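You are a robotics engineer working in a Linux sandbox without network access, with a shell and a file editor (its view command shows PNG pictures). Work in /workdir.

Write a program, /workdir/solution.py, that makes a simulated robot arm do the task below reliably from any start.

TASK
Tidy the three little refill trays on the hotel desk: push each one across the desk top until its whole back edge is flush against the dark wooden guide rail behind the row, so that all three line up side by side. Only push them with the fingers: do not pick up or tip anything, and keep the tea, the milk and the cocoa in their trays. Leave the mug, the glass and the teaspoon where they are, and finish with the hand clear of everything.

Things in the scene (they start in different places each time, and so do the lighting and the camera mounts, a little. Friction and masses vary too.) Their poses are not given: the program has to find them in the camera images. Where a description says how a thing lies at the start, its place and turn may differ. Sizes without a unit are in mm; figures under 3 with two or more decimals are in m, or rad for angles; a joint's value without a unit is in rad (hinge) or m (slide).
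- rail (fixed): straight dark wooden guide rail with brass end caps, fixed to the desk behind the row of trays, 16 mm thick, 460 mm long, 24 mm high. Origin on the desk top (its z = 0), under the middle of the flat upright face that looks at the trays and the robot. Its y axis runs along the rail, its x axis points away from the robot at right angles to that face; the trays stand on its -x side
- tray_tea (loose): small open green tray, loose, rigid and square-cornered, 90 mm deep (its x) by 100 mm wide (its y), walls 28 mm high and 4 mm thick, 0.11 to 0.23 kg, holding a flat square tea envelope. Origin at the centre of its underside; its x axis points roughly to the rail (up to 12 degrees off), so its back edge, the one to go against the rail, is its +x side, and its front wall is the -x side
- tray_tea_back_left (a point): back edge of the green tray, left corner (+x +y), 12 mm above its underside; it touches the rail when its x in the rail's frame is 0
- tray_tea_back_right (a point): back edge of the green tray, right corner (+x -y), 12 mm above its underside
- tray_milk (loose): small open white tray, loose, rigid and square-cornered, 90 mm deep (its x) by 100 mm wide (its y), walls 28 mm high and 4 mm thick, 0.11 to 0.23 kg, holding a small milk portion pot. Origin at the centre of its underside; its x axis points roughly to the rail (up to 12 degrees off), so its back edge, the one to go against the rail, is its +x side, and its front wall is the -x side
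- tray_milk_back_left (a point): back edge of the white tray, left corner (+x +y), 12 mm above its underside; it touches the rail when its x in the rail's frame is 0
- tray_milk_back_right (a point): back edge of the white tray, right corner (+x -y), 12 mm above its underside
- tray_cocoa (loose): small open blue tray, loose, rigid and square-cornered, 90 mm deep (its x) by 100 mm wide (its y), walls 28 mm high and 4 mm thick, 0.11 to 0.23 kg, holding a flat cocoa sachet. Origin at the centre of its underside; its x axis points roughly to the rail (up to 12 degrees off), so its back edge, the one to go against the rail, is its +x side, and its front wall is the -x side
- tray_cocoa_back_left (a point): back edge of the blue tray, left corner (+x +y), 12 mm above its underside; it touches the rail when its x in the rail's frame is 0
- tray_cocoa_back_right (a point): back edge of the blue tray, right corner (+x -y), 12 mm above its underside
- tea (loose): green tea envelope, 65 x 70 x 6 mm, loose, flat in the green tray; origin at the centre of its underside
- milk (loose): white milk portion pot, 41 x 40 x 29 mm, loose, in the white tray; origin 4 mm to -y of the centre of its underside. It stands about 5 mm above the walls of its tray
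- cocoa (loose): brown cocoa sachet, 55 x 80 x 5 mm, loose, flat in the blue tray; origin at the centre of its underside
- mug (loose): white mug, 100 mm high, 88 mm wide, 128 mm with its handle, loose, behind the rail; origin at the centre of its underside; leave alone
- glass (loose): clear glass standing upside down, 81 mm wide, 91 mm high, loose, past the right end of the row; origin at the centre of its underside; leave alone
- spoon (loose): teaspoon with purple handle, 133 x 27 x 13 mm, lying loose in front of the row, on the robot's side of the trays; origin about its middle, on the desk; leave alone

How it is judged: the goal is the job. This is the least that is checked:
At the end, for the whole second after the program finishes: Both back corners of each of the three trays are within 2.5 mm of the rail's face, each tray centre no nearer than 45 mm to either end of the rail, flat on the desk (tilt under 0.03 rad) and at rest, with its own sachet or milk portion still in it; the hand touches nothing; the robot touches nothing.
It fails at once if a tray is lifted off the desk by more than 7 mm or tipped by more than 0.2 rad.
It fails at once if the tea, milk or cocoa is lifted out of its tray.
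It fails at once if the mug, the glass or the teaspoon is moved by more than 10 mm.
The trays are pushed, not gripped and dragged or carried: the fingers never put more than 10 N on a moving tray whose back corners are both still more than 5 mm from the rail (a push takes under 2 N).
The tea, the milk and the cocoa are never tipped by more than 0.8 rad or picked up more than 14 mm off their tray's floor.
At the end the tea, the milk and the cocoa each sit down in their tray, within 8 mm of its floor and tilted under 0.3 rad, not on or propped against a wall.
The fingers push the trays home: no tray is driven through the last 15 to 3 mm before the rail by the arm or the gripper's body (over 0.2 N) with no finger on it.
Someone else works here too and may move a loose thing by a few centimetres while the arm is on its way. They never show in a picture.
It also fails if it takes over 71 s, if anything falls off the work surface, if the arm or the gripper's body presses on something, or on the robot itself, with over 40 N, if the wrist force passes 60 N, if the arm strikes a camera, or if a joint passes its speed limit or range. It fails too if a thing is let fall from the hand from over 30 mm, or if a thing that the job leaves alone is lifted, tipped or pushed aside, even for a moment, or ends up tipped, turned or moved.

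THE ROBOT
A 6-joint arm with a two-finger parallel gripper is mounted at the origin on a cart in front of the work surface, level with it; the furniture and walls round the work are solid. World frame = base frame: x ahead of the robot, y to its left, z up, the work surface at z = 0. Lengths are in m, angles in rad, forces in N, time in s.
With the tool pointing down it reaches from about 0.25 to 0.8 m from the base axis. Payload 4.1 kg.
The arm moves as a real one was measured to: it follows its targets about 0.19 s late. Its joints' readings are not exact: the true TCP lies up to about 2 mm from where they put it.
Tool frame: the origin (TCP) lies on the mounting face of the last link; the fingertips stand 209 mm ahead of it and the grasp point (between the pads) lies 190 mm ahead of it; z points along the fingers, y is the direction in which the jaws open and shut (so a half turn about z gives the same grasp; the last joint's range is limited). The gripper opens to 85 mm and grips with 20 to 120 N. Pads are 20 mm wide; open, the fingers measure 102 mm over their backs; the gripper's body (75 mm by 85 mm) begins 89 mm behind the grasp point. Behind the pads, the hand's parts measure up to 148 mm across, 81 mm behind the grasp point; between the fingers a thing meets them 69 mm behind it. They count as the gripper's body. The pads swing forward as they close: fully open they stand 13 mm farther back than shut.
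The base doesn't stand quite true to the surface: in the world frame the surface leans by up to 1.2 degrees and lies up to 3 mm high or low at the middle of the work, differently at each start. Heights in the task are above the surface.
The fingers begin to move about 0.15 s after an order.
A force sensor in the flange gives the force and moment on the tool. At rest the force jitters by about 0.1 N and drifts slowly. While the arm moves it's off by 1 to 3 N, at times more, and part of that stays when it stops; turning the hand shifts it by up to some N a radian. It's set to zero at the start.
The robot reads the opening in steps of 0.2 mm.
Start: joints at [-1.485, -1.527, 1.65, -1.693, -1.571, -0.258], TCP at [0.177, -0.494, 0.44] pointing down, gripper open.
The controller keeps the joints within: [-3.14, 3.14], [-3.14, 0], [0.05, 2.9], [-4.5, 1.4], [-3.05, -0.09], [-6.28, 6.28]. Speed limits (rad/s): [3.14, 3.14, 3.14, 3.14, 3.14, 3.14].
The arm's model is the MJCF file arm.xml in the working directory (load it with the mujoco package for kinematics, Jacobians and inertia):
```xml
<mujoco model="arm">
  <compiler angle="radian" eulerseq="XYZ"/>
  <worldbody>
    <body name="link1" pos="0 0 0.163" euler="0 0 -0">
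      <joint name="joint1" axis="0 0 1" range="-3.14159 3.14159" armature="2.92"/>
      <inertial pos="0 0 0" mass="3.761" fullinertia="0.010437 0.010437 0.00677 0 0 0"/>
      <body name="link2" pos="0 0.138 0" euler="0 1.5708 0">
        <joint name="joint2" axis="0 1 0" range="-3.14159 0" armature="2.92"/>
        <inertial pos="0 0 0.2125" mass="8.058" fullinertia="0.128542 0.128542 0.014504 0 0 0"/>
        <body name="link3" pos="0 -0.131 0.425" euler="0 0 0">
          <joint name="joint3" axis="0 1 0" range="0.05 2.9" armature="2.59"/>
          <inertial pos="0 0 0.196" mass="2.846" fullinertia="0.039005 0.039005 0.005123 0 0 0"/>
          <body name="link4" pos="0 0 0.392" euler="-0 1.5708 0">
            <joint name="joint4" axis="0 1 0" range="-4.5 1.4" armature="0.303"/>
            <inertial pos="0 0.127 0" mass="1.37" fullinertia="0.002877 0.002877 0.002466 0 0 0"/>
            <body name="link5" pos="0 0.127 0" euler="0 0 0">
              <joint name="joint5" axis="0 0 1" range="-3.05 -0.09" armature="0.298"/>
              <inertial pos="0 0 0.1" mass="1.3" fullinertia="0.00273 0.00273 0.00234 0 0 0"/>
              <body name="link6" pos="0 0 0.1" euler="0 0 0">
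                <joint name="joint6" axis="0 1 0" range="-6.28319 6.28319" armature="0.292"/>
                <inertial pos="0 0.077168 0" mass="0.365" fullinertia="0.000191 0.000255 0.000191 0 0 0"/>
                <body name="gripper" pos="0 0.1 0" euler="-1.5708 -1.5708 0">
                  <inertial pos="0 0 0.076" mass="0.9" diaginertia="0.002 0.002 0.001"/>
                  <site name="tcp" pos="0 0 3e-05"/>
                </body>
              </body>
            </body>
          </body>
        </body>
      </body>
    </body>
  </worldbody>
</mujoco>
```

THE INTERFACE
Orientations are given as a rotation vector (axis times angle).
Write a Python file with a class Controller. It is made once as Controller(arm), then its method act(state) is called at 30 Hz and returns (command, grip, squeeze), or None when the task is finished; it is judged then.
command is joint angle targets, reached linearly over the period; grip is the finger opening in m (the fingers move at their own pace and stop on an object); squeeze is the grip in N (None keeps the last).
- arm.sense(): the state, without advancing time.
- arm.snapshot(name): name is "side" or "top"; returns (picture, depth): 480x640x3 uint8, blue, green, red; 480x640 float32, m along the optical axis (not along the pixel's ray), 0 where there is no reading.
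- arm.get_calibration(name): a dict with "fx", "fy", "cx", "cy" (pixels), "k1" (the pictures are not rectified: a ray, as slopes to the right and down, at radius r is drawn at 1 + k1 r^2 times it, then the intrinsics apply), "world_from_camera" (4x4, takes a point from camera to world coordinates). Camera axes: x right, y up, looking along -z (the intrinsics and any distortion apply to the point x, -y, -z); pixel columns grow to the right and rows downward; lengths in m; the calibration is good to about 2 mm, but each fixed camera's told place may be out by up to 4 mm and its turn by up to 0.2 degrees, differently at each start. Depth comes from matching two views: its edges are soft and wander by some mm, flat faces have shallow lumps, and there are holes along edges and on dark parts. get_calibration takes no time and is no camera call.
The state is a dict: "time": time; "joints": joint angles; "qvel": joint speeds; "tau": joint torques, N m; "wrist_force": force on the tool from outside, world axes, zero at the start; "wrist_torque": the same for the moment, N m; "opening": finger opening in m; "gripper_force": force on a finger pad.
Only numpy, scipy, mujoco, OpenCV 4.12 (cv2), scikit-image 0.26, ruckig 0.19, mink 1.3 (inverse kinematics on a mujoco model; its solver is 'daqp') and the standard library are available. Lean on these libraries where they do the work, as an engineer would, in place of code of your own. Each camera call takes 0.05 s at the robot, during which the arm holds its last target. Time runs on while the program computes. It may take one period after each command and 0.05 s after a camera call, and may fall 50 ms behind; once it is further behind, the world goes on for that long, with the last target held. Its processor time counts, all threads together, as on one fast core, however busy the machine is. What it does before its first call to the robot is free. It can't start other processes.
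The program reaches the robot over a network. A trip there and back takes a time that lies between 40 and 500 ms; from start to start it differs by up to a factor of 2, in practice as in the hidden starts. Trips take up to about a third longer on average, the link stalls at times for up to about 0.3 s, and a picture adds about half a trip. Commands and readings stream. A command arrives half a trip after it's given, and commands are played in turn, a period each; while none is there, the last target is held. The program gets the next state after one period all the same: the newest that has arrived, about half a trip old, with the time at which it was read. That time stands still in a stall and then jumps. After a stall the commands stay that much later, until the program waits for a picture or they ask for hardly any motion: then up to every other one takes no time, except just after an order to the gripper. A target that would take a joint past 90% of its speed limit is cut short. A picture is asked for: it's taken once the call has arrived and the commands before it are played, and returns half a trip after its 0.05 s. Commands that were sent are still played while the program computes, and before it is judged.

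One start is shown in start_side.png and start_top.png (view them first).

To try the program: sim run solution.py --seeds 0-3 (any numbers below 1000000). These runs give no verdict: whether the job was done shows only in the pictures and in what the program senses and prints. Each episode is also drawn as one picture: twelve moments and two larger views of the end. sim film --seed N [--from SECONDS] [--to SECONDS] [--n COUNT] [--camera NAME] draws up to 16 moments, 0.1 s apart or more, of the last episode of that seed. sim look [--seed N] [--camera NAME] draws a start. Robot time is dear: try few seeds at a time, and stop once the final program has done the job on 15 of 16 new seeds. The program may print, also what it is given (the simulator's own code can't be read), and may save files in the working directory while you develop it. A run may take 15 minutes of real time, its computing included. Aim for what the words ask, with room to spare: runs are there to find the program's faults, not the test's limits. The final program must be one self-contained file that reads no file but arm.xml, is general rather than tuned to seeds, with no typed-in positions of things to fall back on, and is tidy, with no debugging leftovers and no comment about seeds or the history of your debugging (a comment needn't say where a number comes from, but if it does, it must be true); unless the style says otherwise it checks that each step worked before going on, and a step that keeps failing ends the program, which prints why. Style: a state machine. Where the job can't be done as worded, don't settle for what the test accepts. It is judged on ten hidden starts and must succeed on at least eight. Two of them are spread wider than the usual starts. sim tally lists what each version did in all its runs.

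View /workdir/start_side.png

View /workdir/start_top.png

```bash
cd /workdir; ls -la; sim --help; sim run --help; sim film --help; sim look --help; nproc; python -V
```

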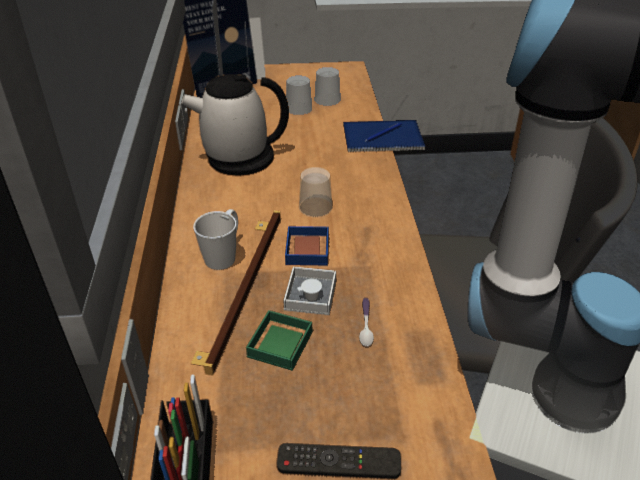

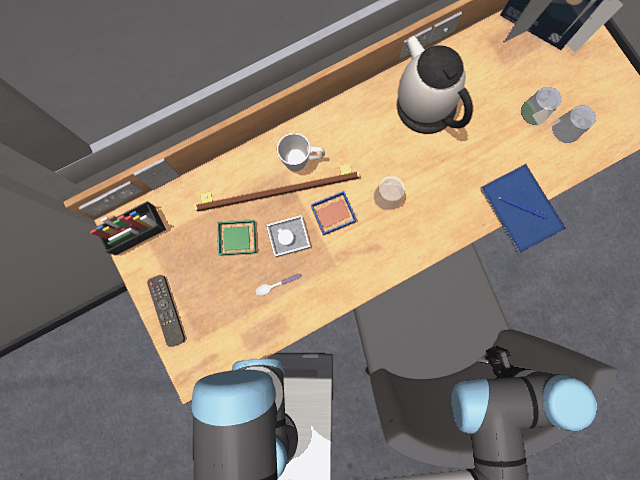

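```text
total 872
drwxr-xr-x  3 agent agent   4096 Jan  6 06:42 .
drwxr-xr-x 23 root  root    4096 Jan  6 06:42 ..
-rw-r--r--  1 agent agent   1907 Jan  1  1970 arm.xml
drwxr-xr-x  2 agent agent   4096 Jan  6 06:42 pics
-rw-r--r--  1 agent agent 437674 Jan  1  1970 start_side.png
-rw-r--r--  1 agent agent 438046 Jan  1  1970 start_top.png
usage: sim [-h] {run,look,film,tally} ...

positional arguments:
  {run,look,film,tally}

options:
  -h, --help            show this help message and exit
usage: sim run [-h] [--seeds SEEDS] [--film] program

positional arguments:
  program

options:
  -h, --help     show this help message and exit
  --seeds SEEDS
  --film
usage: sim film [-h] [--seed SEED] [--from START] [--to STOP] [--n N]
                [--camera CAMERA]

options:
  -h, --help       show this help message and exit
  --seed SEED
  --from START
  --to STOP
  --n N
  --camera CAMERA
usage: sim look [-h] [--seed SEED] [--camera CAMERA]

options:
  -h, --help       show this help message and exit
  --seed SEED
  --camera CAMERA
4
Python 3.13.15
```

```bash
cd /workdir; mkdir -p data dev; cat > dev/grab.py <<'E'
import numpy as np, pickle, time, glob
class Controller:
    def __init__(s, arm):
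        s.arm=arm
    def act(s, st):
        d={'st':st}
        t0=st['time']
        for n in ('top','side'):
            d[n]=[s.arm.snapshot(n) for _ in range(2)]
            d[n+'_cal']=s.arm.get_calibration(n)
            print(n, s.arm.sense()['time'])
        k=len(glob.glob('data/g*.pkl'))
        pickle.dump(d,open('data/g%02d.pkl'%k,'wb'))
        print(k, st, d['top_cal'], d['side_cal'])
        return None
E
sim run dev/grab.py --seeds 0-0; ls data pics
```

```text
seed 0: ran (1.8 s)
  peaks (forces smoothed over 0.04 s; joint_speed as a share of its limit): {'wrist_N': 0.02, 'joint_speed': 0.0}
  printed:
    top 0.225
    side 0.475
    0 {'time': 0.0, 'joints': array([-1.485096, -1.527096,  1.649604, -1.6932  , -1.5708  , -0.258108]), 'qvel': array([ 1.25690234e-03, -6.96130326e-04, -2.36570557e-03, -9.10588143e-04,
           -2.04688330e-03, -1.39293513e-05]), 'tau': array([-1.76138426e-01, -2.43567217e+01, -2.30088069e+01, -2.54183209e+00,
           -1.52570164e-03,  4.31725276e-03]), 'wrist_force': array([0., 0., 0.]), 'wrist_torque': array([-5.32105513e-05, -7.48689456e-04,  4.52890038e-04]), 'gripper_force': 0.0, 'opening': 0.085463} {'fx': 489.3569631232003, 'fy': 489.3569631232003, 'cx': 322.72927885952083, 'cy': 236.01799550331648, 'k1': 0.01609623459578344, 'world_from_camera': array([[ 0.00402567,  0.98597907, -0.16682045,  0.32398844],
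           [-0.99995421,  0.00252087, -0.00923128, -0.12479311],
           [-0.00868131,  0.16684997,  0.98594408,  1.34084656],
           [ 0.        ,  0.        ,  0.        ,  1.        ]])} {'fx': 631.1743244839482, 'fy': 631.1743244839482, 'cx': 327.47512023573404, 'cy': 250.86820340936322, 'k1': -0.061425946249929905, 'world_from_camera': array([[-0.91559989,  0.24741318, -0.31695986,  0.10284128],
           [-0.40177393, -0.59421848,  0.69676546,  0.78463471],
           [-0.01595445,  0.76530459,  0.64347054,  0.90158276],
           [ 0.        ,  0.        ,  0.        ,  1.        ]])}
1 run
data:
g00.pkl

pics:
```

```bash
cd /workdir; sim run dev/grab.py --seeds 1-7 | grep -E "seed|top |side "; ls data pics; cat > dev/view.py <<'E'
import pickle,cv2,numpy as np,glob
fs=sorted(glob.glob('data/g*.pkl'))
for n in ('top','side'):
    ims=[pickle.load(open(f,'rb'))[n][0][0] for f in fs]
    cv2.imwrite(f'dev/{n}.png',np.vstack([np.hstack(ims[i:i+3]) for i in (0,3,5)]))
E
python dev/view.py
```

View /workdir/dev/top.png

View /workdir/dev/side.png

```text
seed 1: ran (1.92 s)
    top 0.2833
    side 0.5917
seed 2: ran (1.88 s)
    top 0.3333
    side 0.5667
seed 3: ran (1.95 s)
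    top 0.2917
    side 0.6167
seed 4: ran (1.91 s)
    top 0.2667
    side 0.575
seed 5: ran (2.04 s)
    top 0.4583
    side 0.7167
seed 6: ran (1.94 s)
    top 0.2917
    side 0.6083
seed 7: ran (1.91 s)
    top 0.2667
    side 0.575
data:
g00.pkl
g01.pkl
g02.pkl
g03.pkl
g04.pkl
g05.pkl
g06.pkl
g07.pkl

pics:
```

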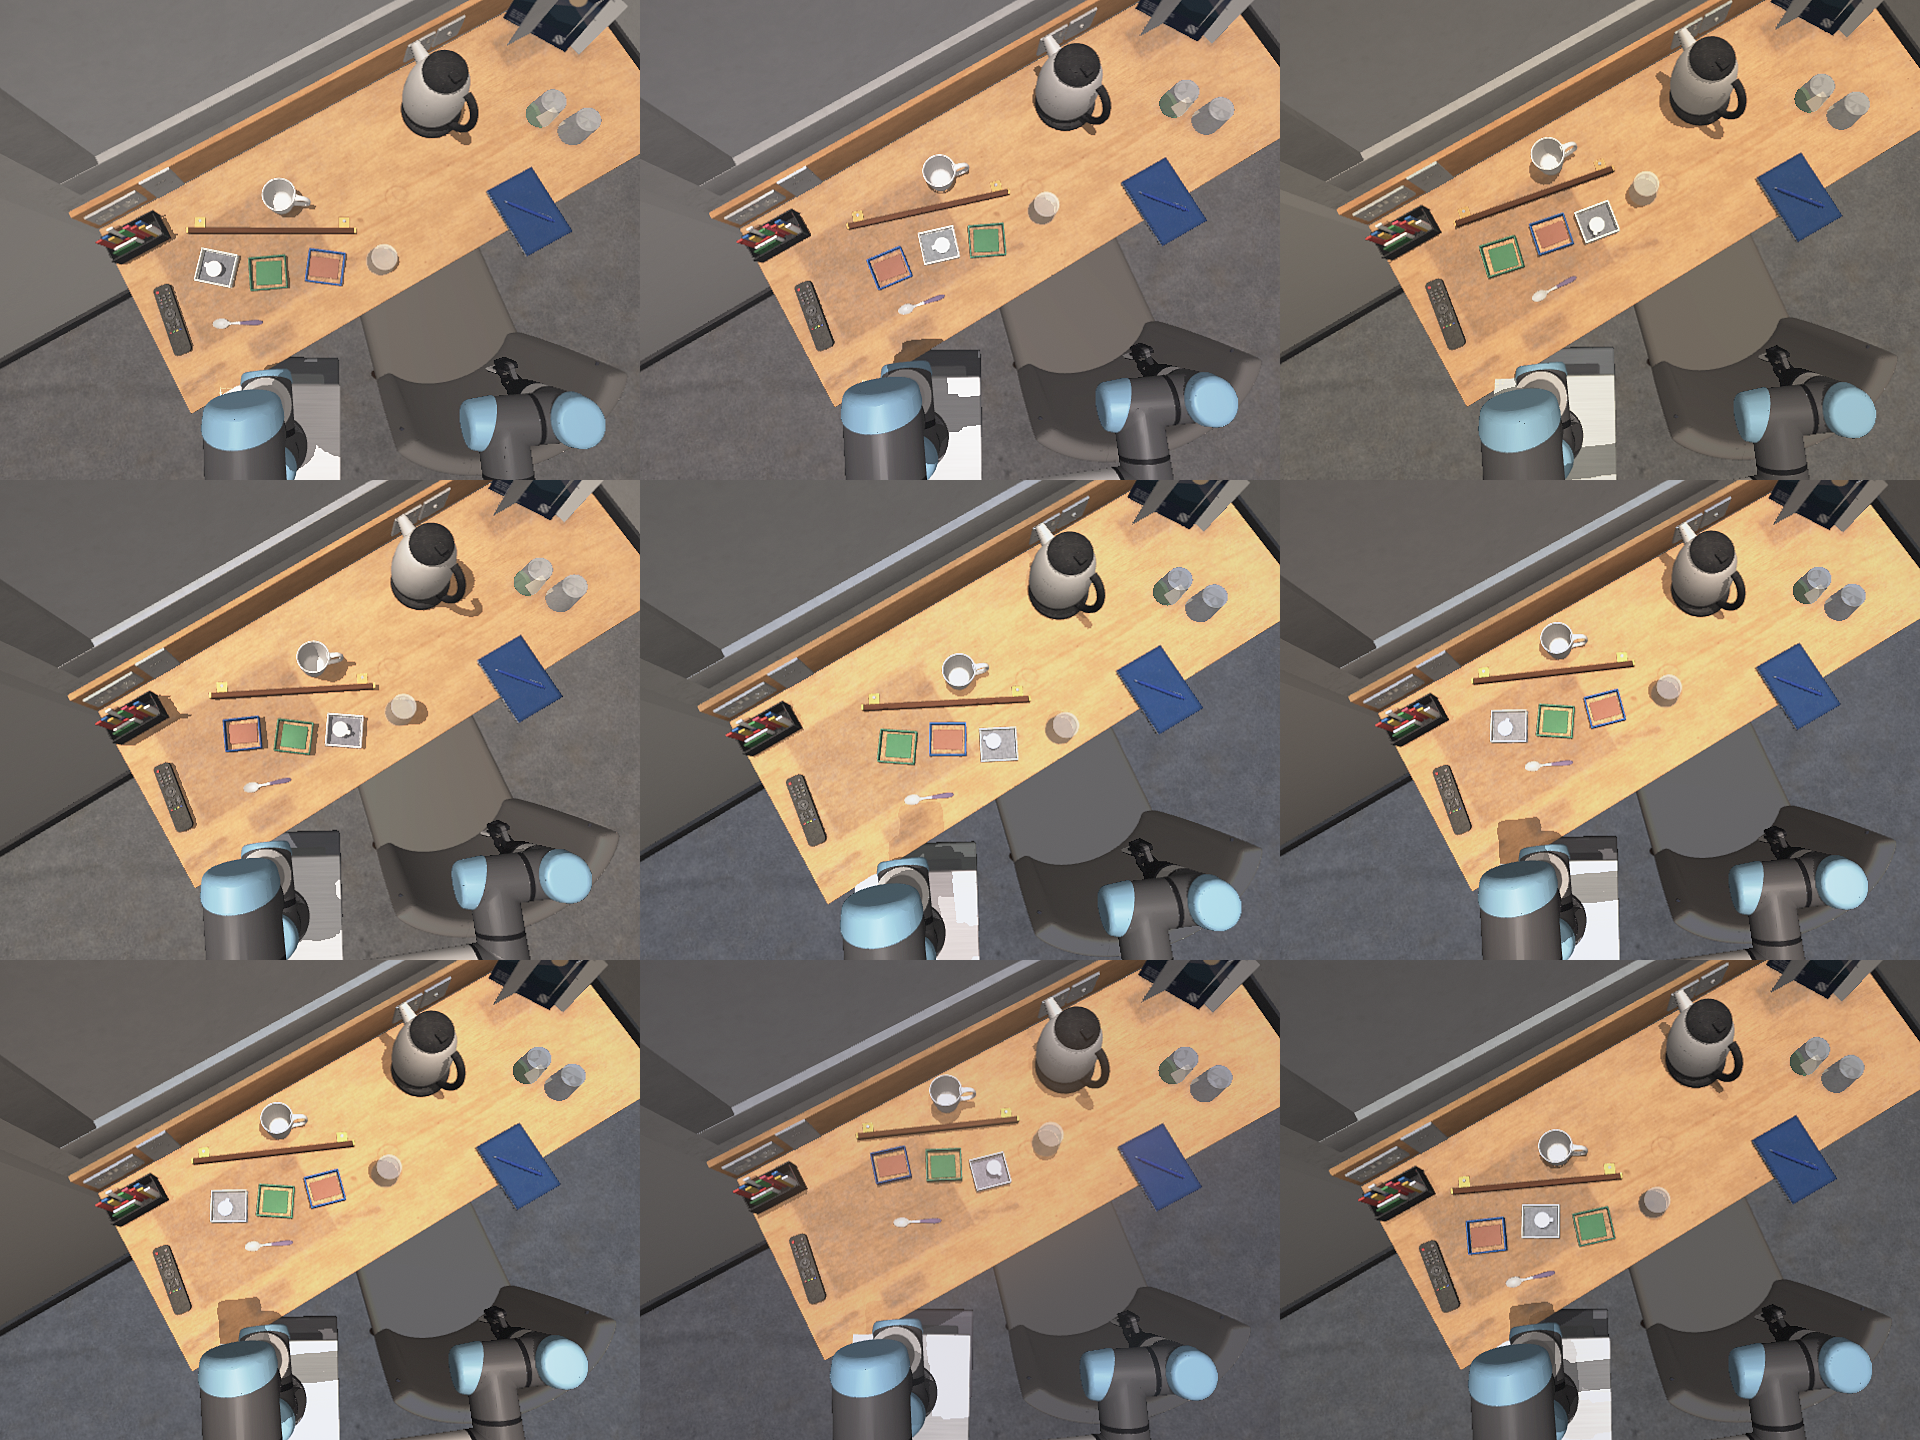

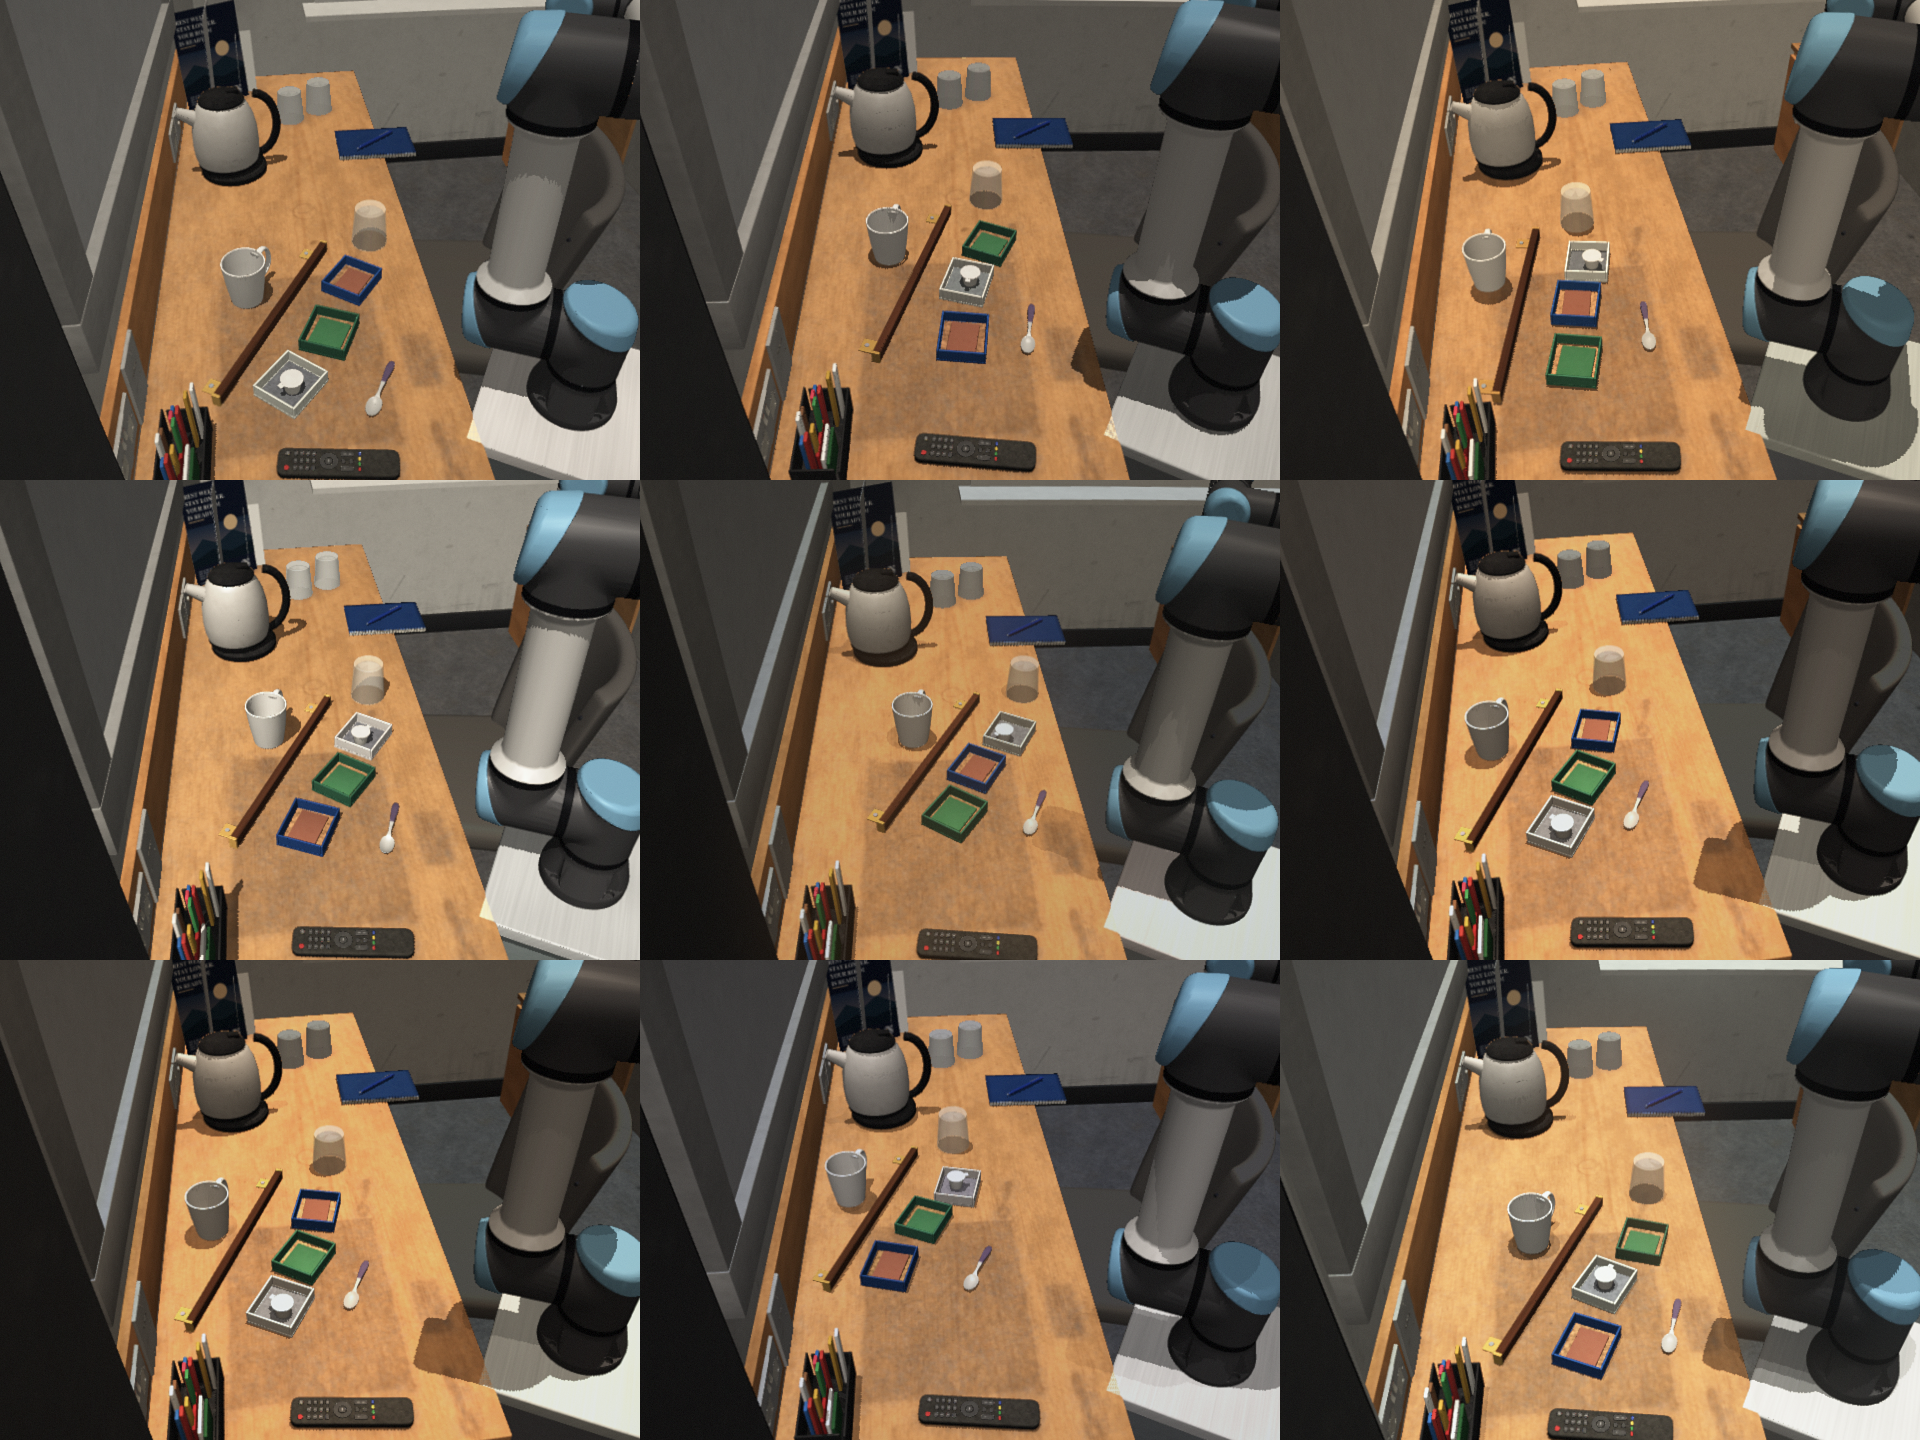

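```bash
cd /workdir; cat > dev/hm.py <<'E'
import pickle,cv2,numpy as np,glob,sys
def cloud(dep,c):
    v,u=np.mgrid[:480,:640]
    x=(u-c['cx'])/c['fx'];y=(v-c['cy'])/c['fy']
    a,b=x.copy(),y.copy()
    for _ in range(6):
        f=1+c['k1']*(a*a+b*b);a=x/f;b=y/f
    P=np.stack([a*dep,-b*dep,-dep],-1);T=c['world_from_camera']
    return P@T[:3,:3].T+T[:3,3]
def plane(P,ok):
    m=ok&(abs(P[...,2])<.025)&(P[...,0]>.25)&(P[...,0]<.8)&(abs(P[...,1])<.45)
    Q=P[m];A=np.c_[Q[:,:2],np.ones(len(Q))];w=np.ones(len(Q),bool)
    for th in (.01,.006,.004,.003,.003):
        p=np.linalg.lstsq(A[w],Q[w,2],rcond=None)[0];r=Q[:,2]-A@p;w=abs(r)<th
    return p,r[w].std()
if __name__=='__main__':
  for i,f in enumerate(sorted(glob.glob('data/g*.pkl'))):
    d=pickle.load(open(f,'rb'));rows=[]
    for n in ('top','side'):
        im,dep=d[n][0];P=cloud(dep,d[n+'_cal']);p,s=plane(P,dep>0)
        print(i,n,np.degrees(p[:2]).round(2),round((p@[.5,0,1])*1e3,1),round(s*1e3,2),np.median(abs(dep-d[n][1][1])[dep>0]))
        h=P[...,2]-P[...,:2]@p[:2]-p[2]
        v=cv2.applyColorMap(np.clip((h+.01)/.05*255,0,255).astype('u1'),cv2.COLORMAP_TURBO);v[dep==0]=0
        sl=np.s_[150:350,160:430] if n=='top' else np.s_[190:430,170:440]
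        rows.append(cv2.resize(np.hstack([im[sl],v[sl]]),None,fx=3.5,fy=3.5,interpolation=cv2.INTER_NEAREST))
    cv2.imwrite(f'dev/h{i}.png',np.vstack(rows))
E
python dev/hm.py
```

View /workdir/dev/h0.png

View /workdir/dev/h4.png

```text
0 top [-0.07  0.65] 12.8 1.65 0.0033032894
0 side [-0.42  0.62] -2.0 1.61 0.0033257008
1 top [1.09 0.19] 3.2 1.64 0.0033638477
1 side [ 1.08 -0.02] 0.3 1.58 0.0030829906
2 top [-1.    0.03] 1.9 1.65 0.003385961
2 side [-0.99 -0.13] -0.8 1.59 0.0033248067
3 top [0.27 0.84] -0.0 1.64 0.0034292936
3 side [0.3  0.94] -2.2 1.59 0.0030901432
4 top [-0.77 -0.2 ] -2.9 1.64 0.003306985
4 side [-0.73 -0.17] -1.1 1.59 0.0034192204
5 top [-0.08  1.07] 2.3 1.65 0.0034003258
5 side [-0.07  0.98] 2.4 1.59 0.0032244027
6 top [-0.6   0.11] 4.9 1.65 0.0034962893
6 side [-0.63  0.08] 5.2 1.61 0.0031514466
7 top [0.76 1.01] 4.1 1.66 0.003327012
7 side [0.49 0.75] 4.5 1.58 0.0032166839
```

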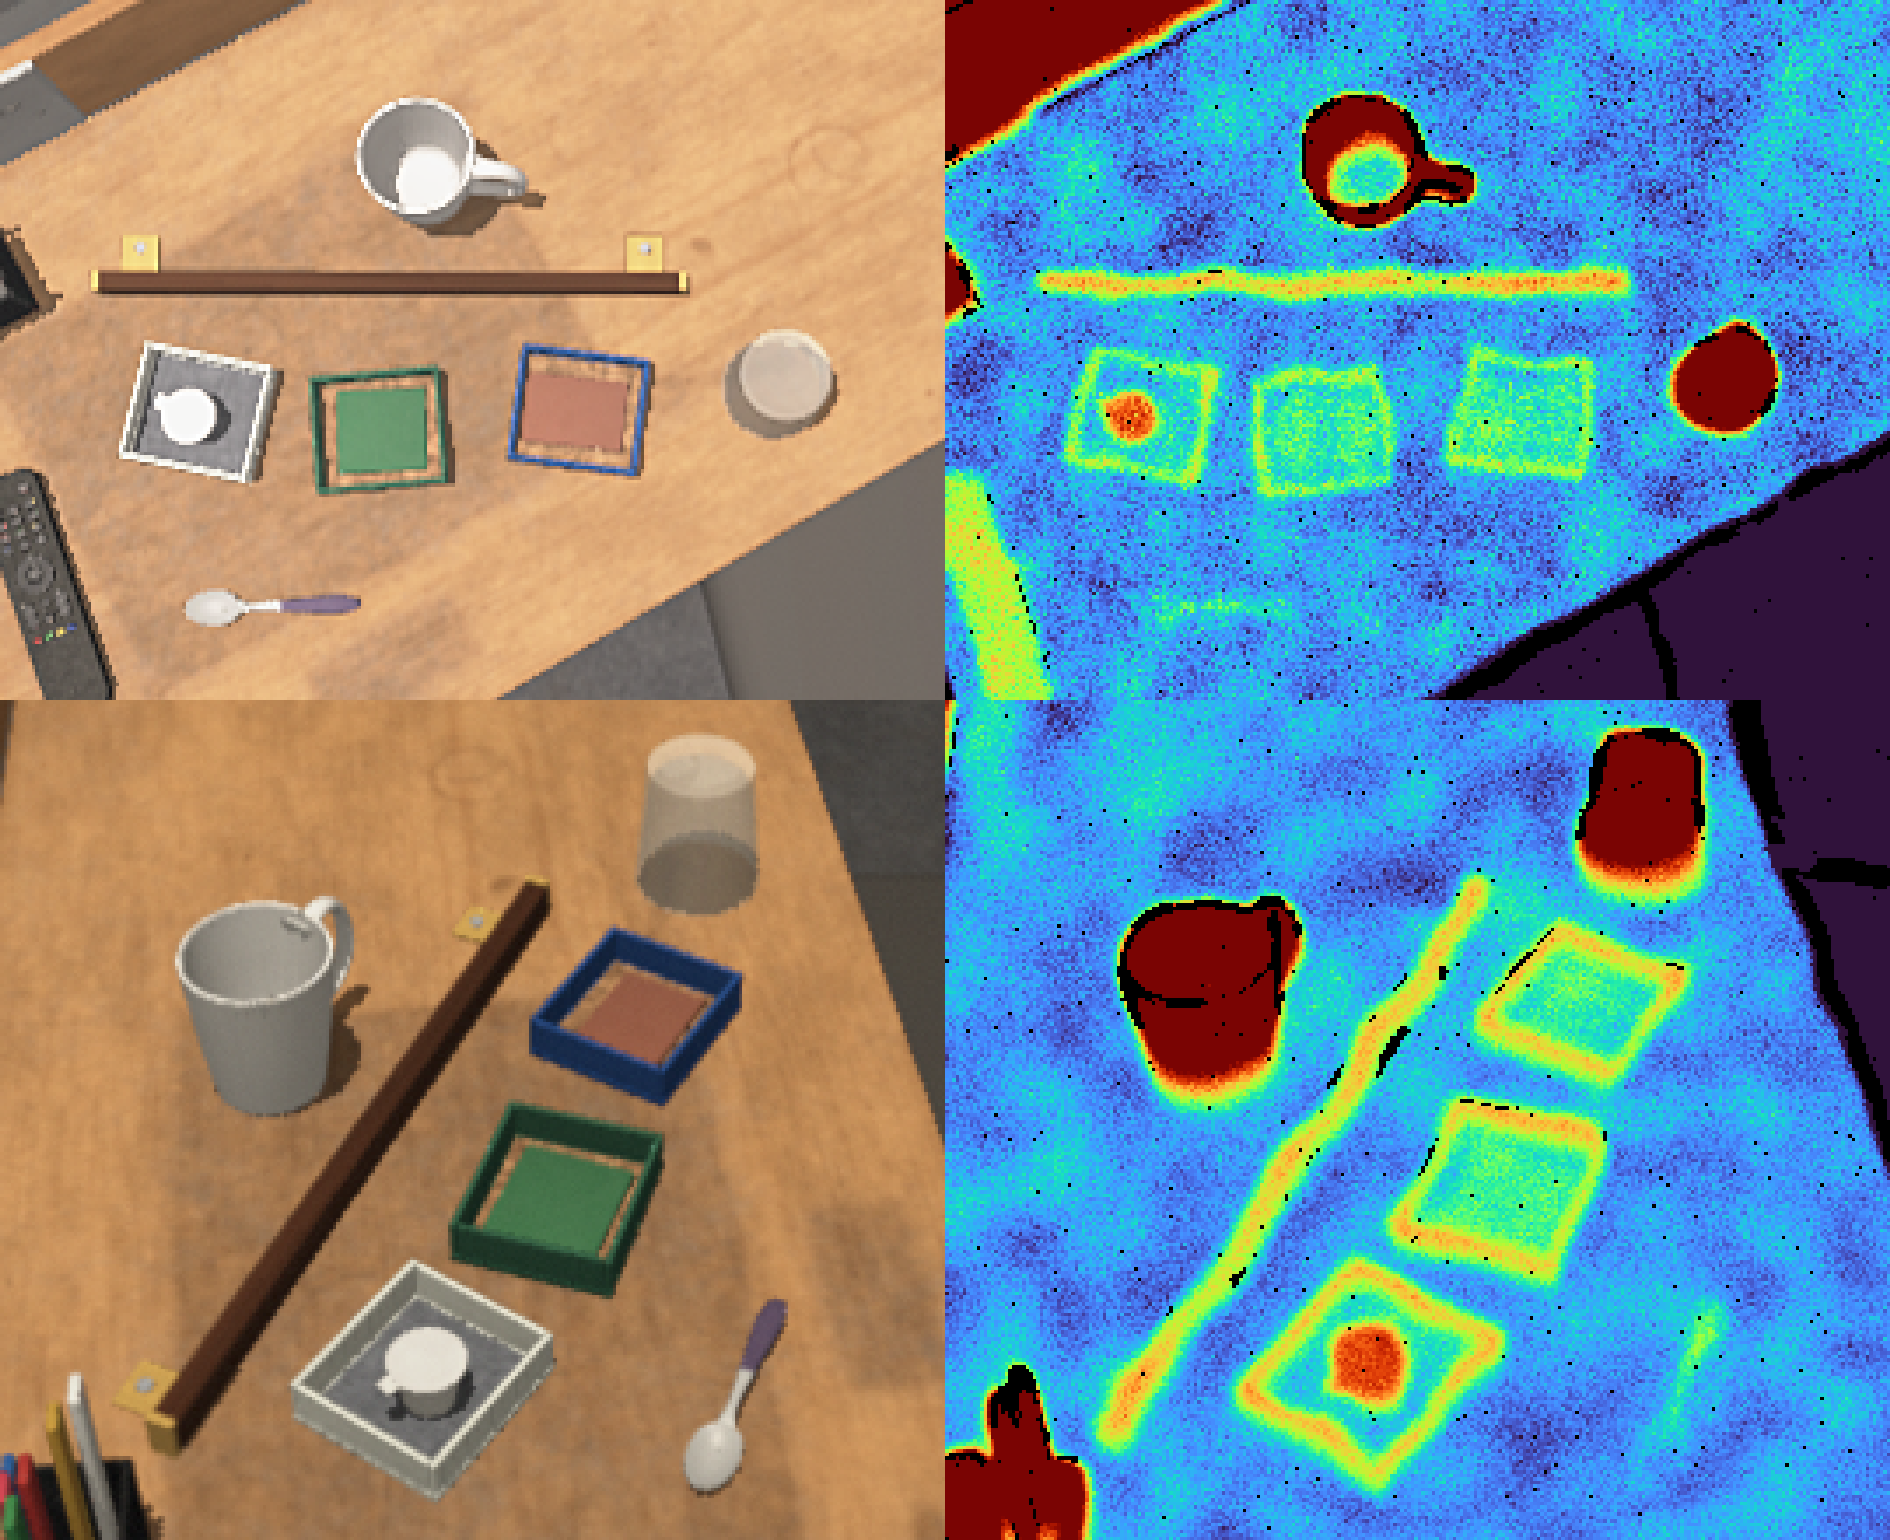

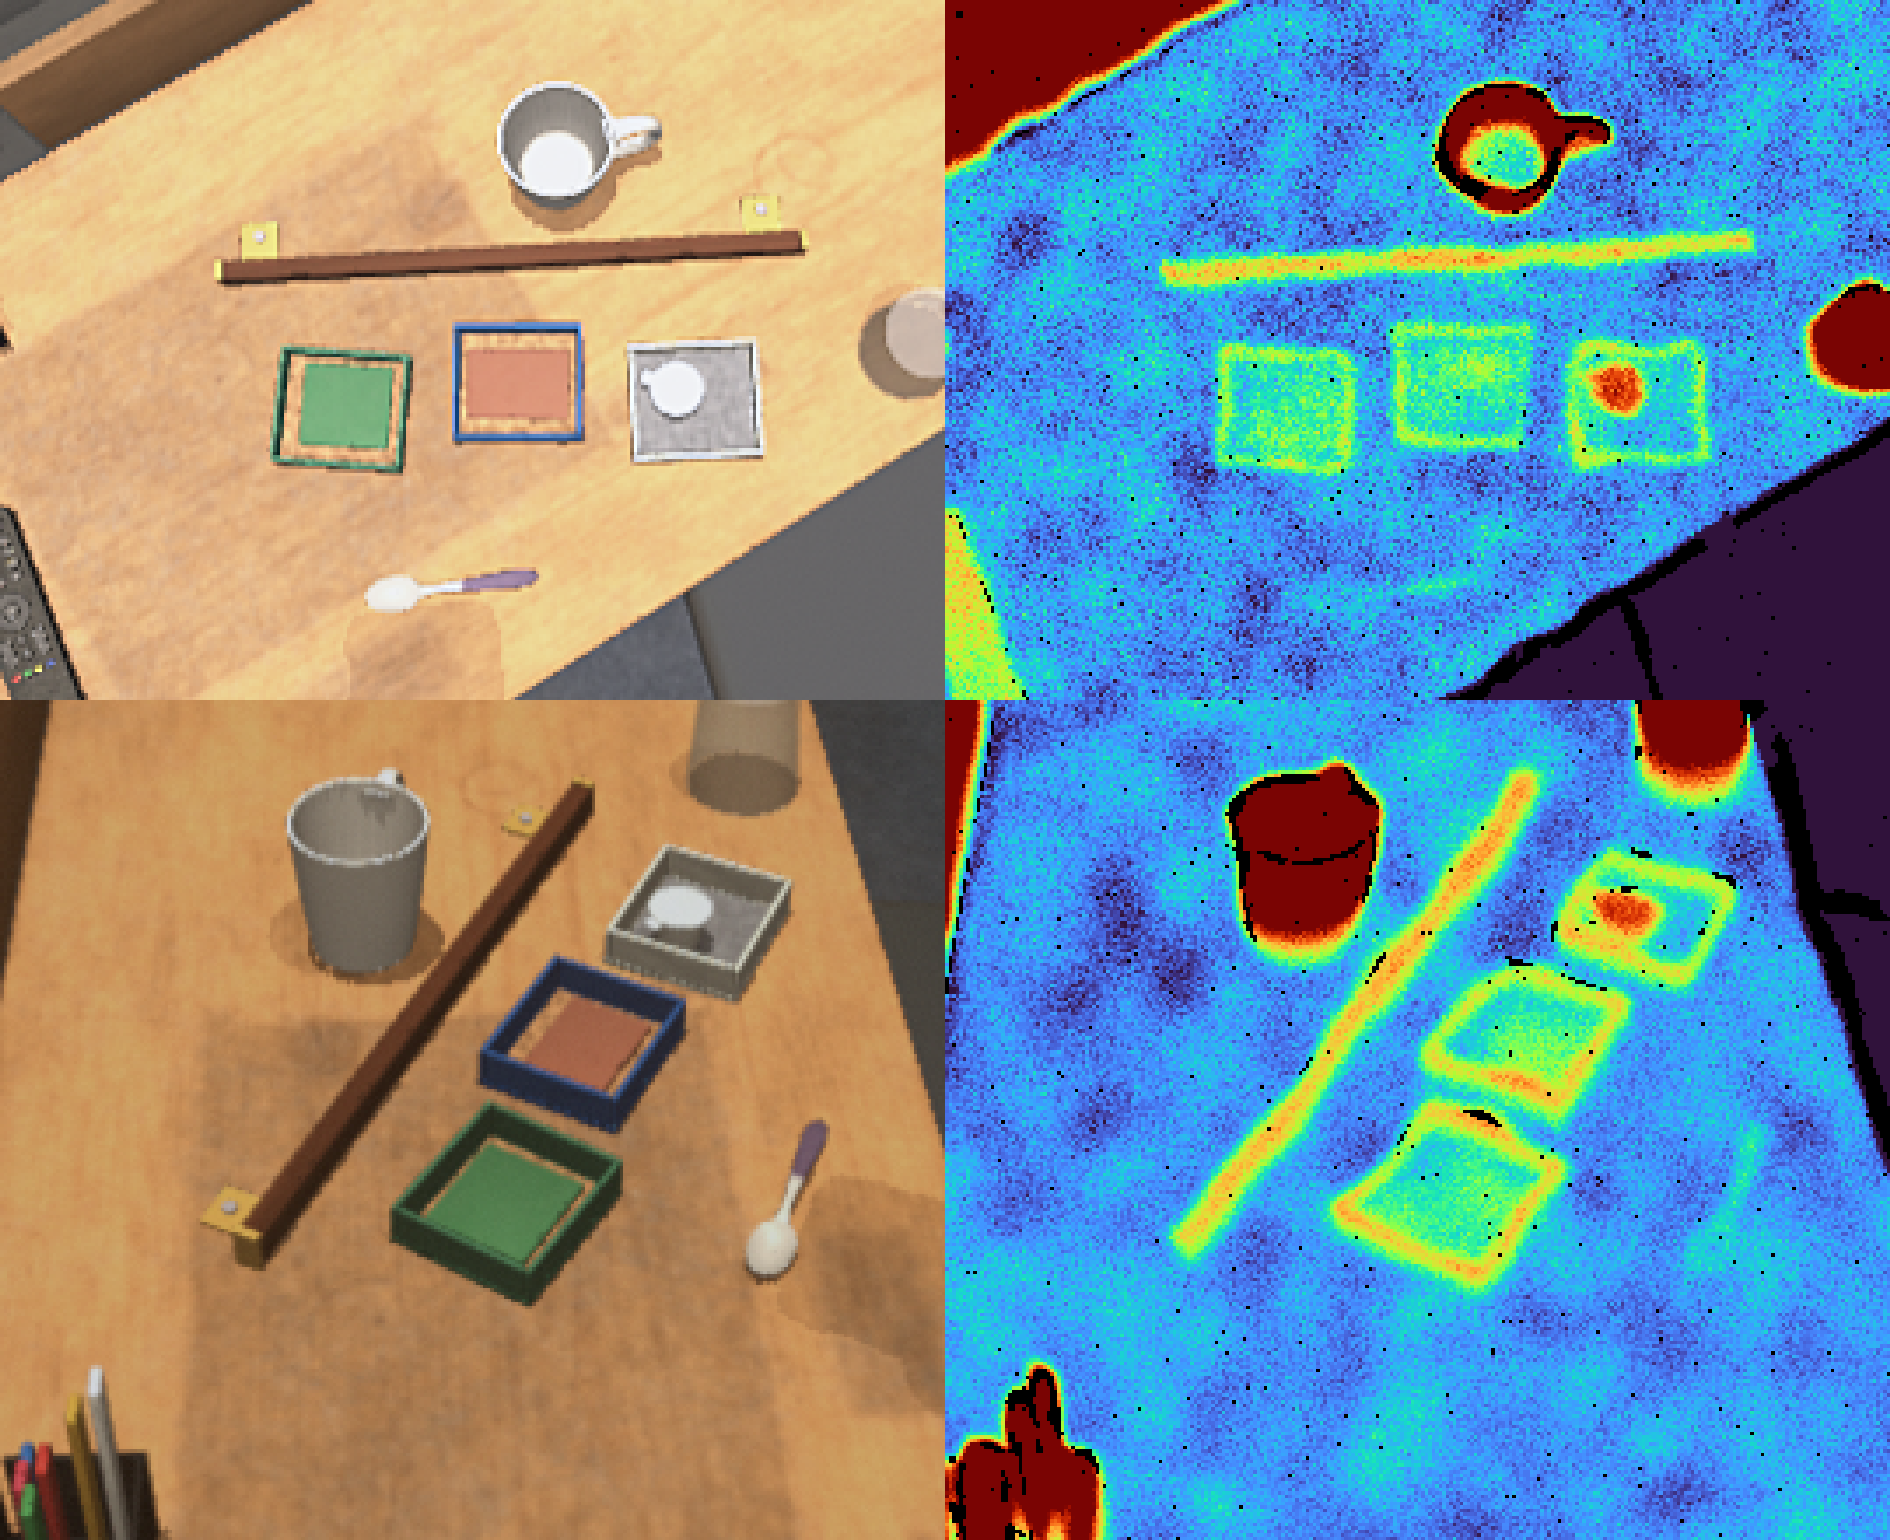

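```bash
cd /workdir; cat > dev/prof.py <<'E'
import pickle,cv2,numpy as np,glob,sys
sys.path.insert(0,'dev')
from hm import *
from scipy.ndimage import map_coordinates as mc
def proj(P,c):
    T=np.linalg.inv(c['world_from_camera']);q=P@T[:3,:3].T+T[:3,3]
    a=q[...,0]/-q[...,2];b=q[...,1]/q[...,2];f=1+c['k1']*(a*a+b*b)
    return a*f*c['fx']+c['cx'],b*f*c['fy']+c['cy']
rows=[]
for i,f in enumerate(sorted(glob.glob('data/g*.pkl'))):
    d=pickle.load(open(f,'rb'))
    im,dep=d['top'][0];P=cloud(dep,d['top_cal']);p,s=plane(P,dep>0)
    h=P[...,2]-P[...,:2]@p[:2]-p[2];I=im.astype(float)
    desk=np.median(I[(abs(h)<.003)&(dep>0)],0)
    m=(h>.008)&(h<.04)&(I[...,2]<.7*desk[2])&(I[...,2]>1.25*I[...,1])
    n,l,st,_=cv2.connectedComponentsWithStats(m.astype('u1'))
    best=None
    for k in range(1,n):
        if st[k,4]<200: continue
        Q=P[l==k][:,:2];c=Q.mean(0);V=np.linalg.svd(Q-c,full_matrices=False)[2];e=np.ptp((Q-c)@V.T,axis=0)
        print(i,desk,st[k,4],c.round(3),e.round(3),np.degrees(np.arctan(-V[0,0]/V[0,1])).round(1))
        if abs(e[0]-.46)<.04 and e[1]<.04: best=c,V[0]*np.sign(V[0,1])
    c,ey=best;ex=np.array([ey[1],-ey[0]])
    X,Y=np.mgrid[.03:-.03:-.00025,.25:.1:-.00025]
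    row=[]
    for nme in('top','side'):
        W=c+X[...,None]*ex+Y[...,None]*ey;W=np.dstack([W,.024+(W-c)@p[:2]])
        u,v=proj(W,d[nme+'_cal']);row.append(cv2.remap(d[nme][0][0],u.astype('f4'),v.astype('f4'),cv2.INTER_CUBIC))
    rows.append(np.hstack(row))
    if i==0: print('tall near start', np.percentile(P[...,2][(dep>0)&(P[...,0]>-0.1)&(P[...,0]<.5)&(P[...,1]<-.2)&(P[...,1]>-.4)&(P[...,0]>.2)],[50,90,99]))
cv2.imwrite('dev/o.png',np.vstack(rows))
E
python dev/prof.py
```

View /workdir/dev/o.png

```text
0 [124. 173. 224.] 203 [ 1.191 -0.581] [0.181 0.012] 30.8
0 [124. 173. 224.] 943 [ 0.871 -0.022] [0.741 0.013] 29.7
0 [124. 173. 224.] 998 [0.56 0.03] [0.451 0.021] 0.2
tall near start [-0.0111104   0.07035368  0.56424658]
1 [127. 175. 226.] 222 [ 1.174 -0.554] [0.236 0.021] 31.3
1 [127. 175. 226.] 898 [ 0.873 -0.03 ] [0.741 0.016] 30.1
1 [127. 175. 226.] 1017 [ 0.604 -0.022] [0.456 0.022] 11.9
2 [120. 173. 227.] 949 [ 0.864 -0.011] [0.743 0.015] 30.1
2 [120. 173. 227.] 1126 [0.629 0.055] [0.462 0.023] 19.0
3 [130. 182. 232.] 204 [ 1.178 -0.553] [0.277 0.014] 32.1
3 [130. 182. 232.] 853 [ 0.874 -0.019] [0.72  0.012] 30.1
3 [130. 182. 232.] 1016 [ 0.605 -0.038] [0.466 0.023] 1.8
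4 [140. 199. 236.] 258 [ 1.179 -0.561] [0.282 0.018] 31.3
4 [140. 199. 236.] 912 [ 0.874 -0.028] [0.716 0.011] 30.1
4 [140. 199. 236.] 1056 [ 0.591 -0.085] [0.462 0.021] 1.5
5 [136. 196. 236.] 235 [ 1.169 -0.55 ] [0.278 0.013] 30.4
5 [136. 196. 236.] 902 [ 0.871 -0.027] [0.717 0.013] 30.0
5 [136. 196. 236.] 955 [0.667 0.01 ] [0.453 0.024] 5.6
6 [124. 172. 221.] 213 [ 1.186 -0.568] [0.22  0.012] 30.2
6 [124. 172. 221.] 904 [ 0.879 -0.033] [0.717 0.016] 30.2
6 [124. 172. 221.] 963 [ 0.72  -0.052] [0.459 0.026] 7.8
7 [119. 167. 221.] 960 [ 0.875 -0.026] [0.743 0.016] 30.0
7 [119. 167. 221.] 1120 [0.561 0.032] [0.456 0.022] 4.6
```

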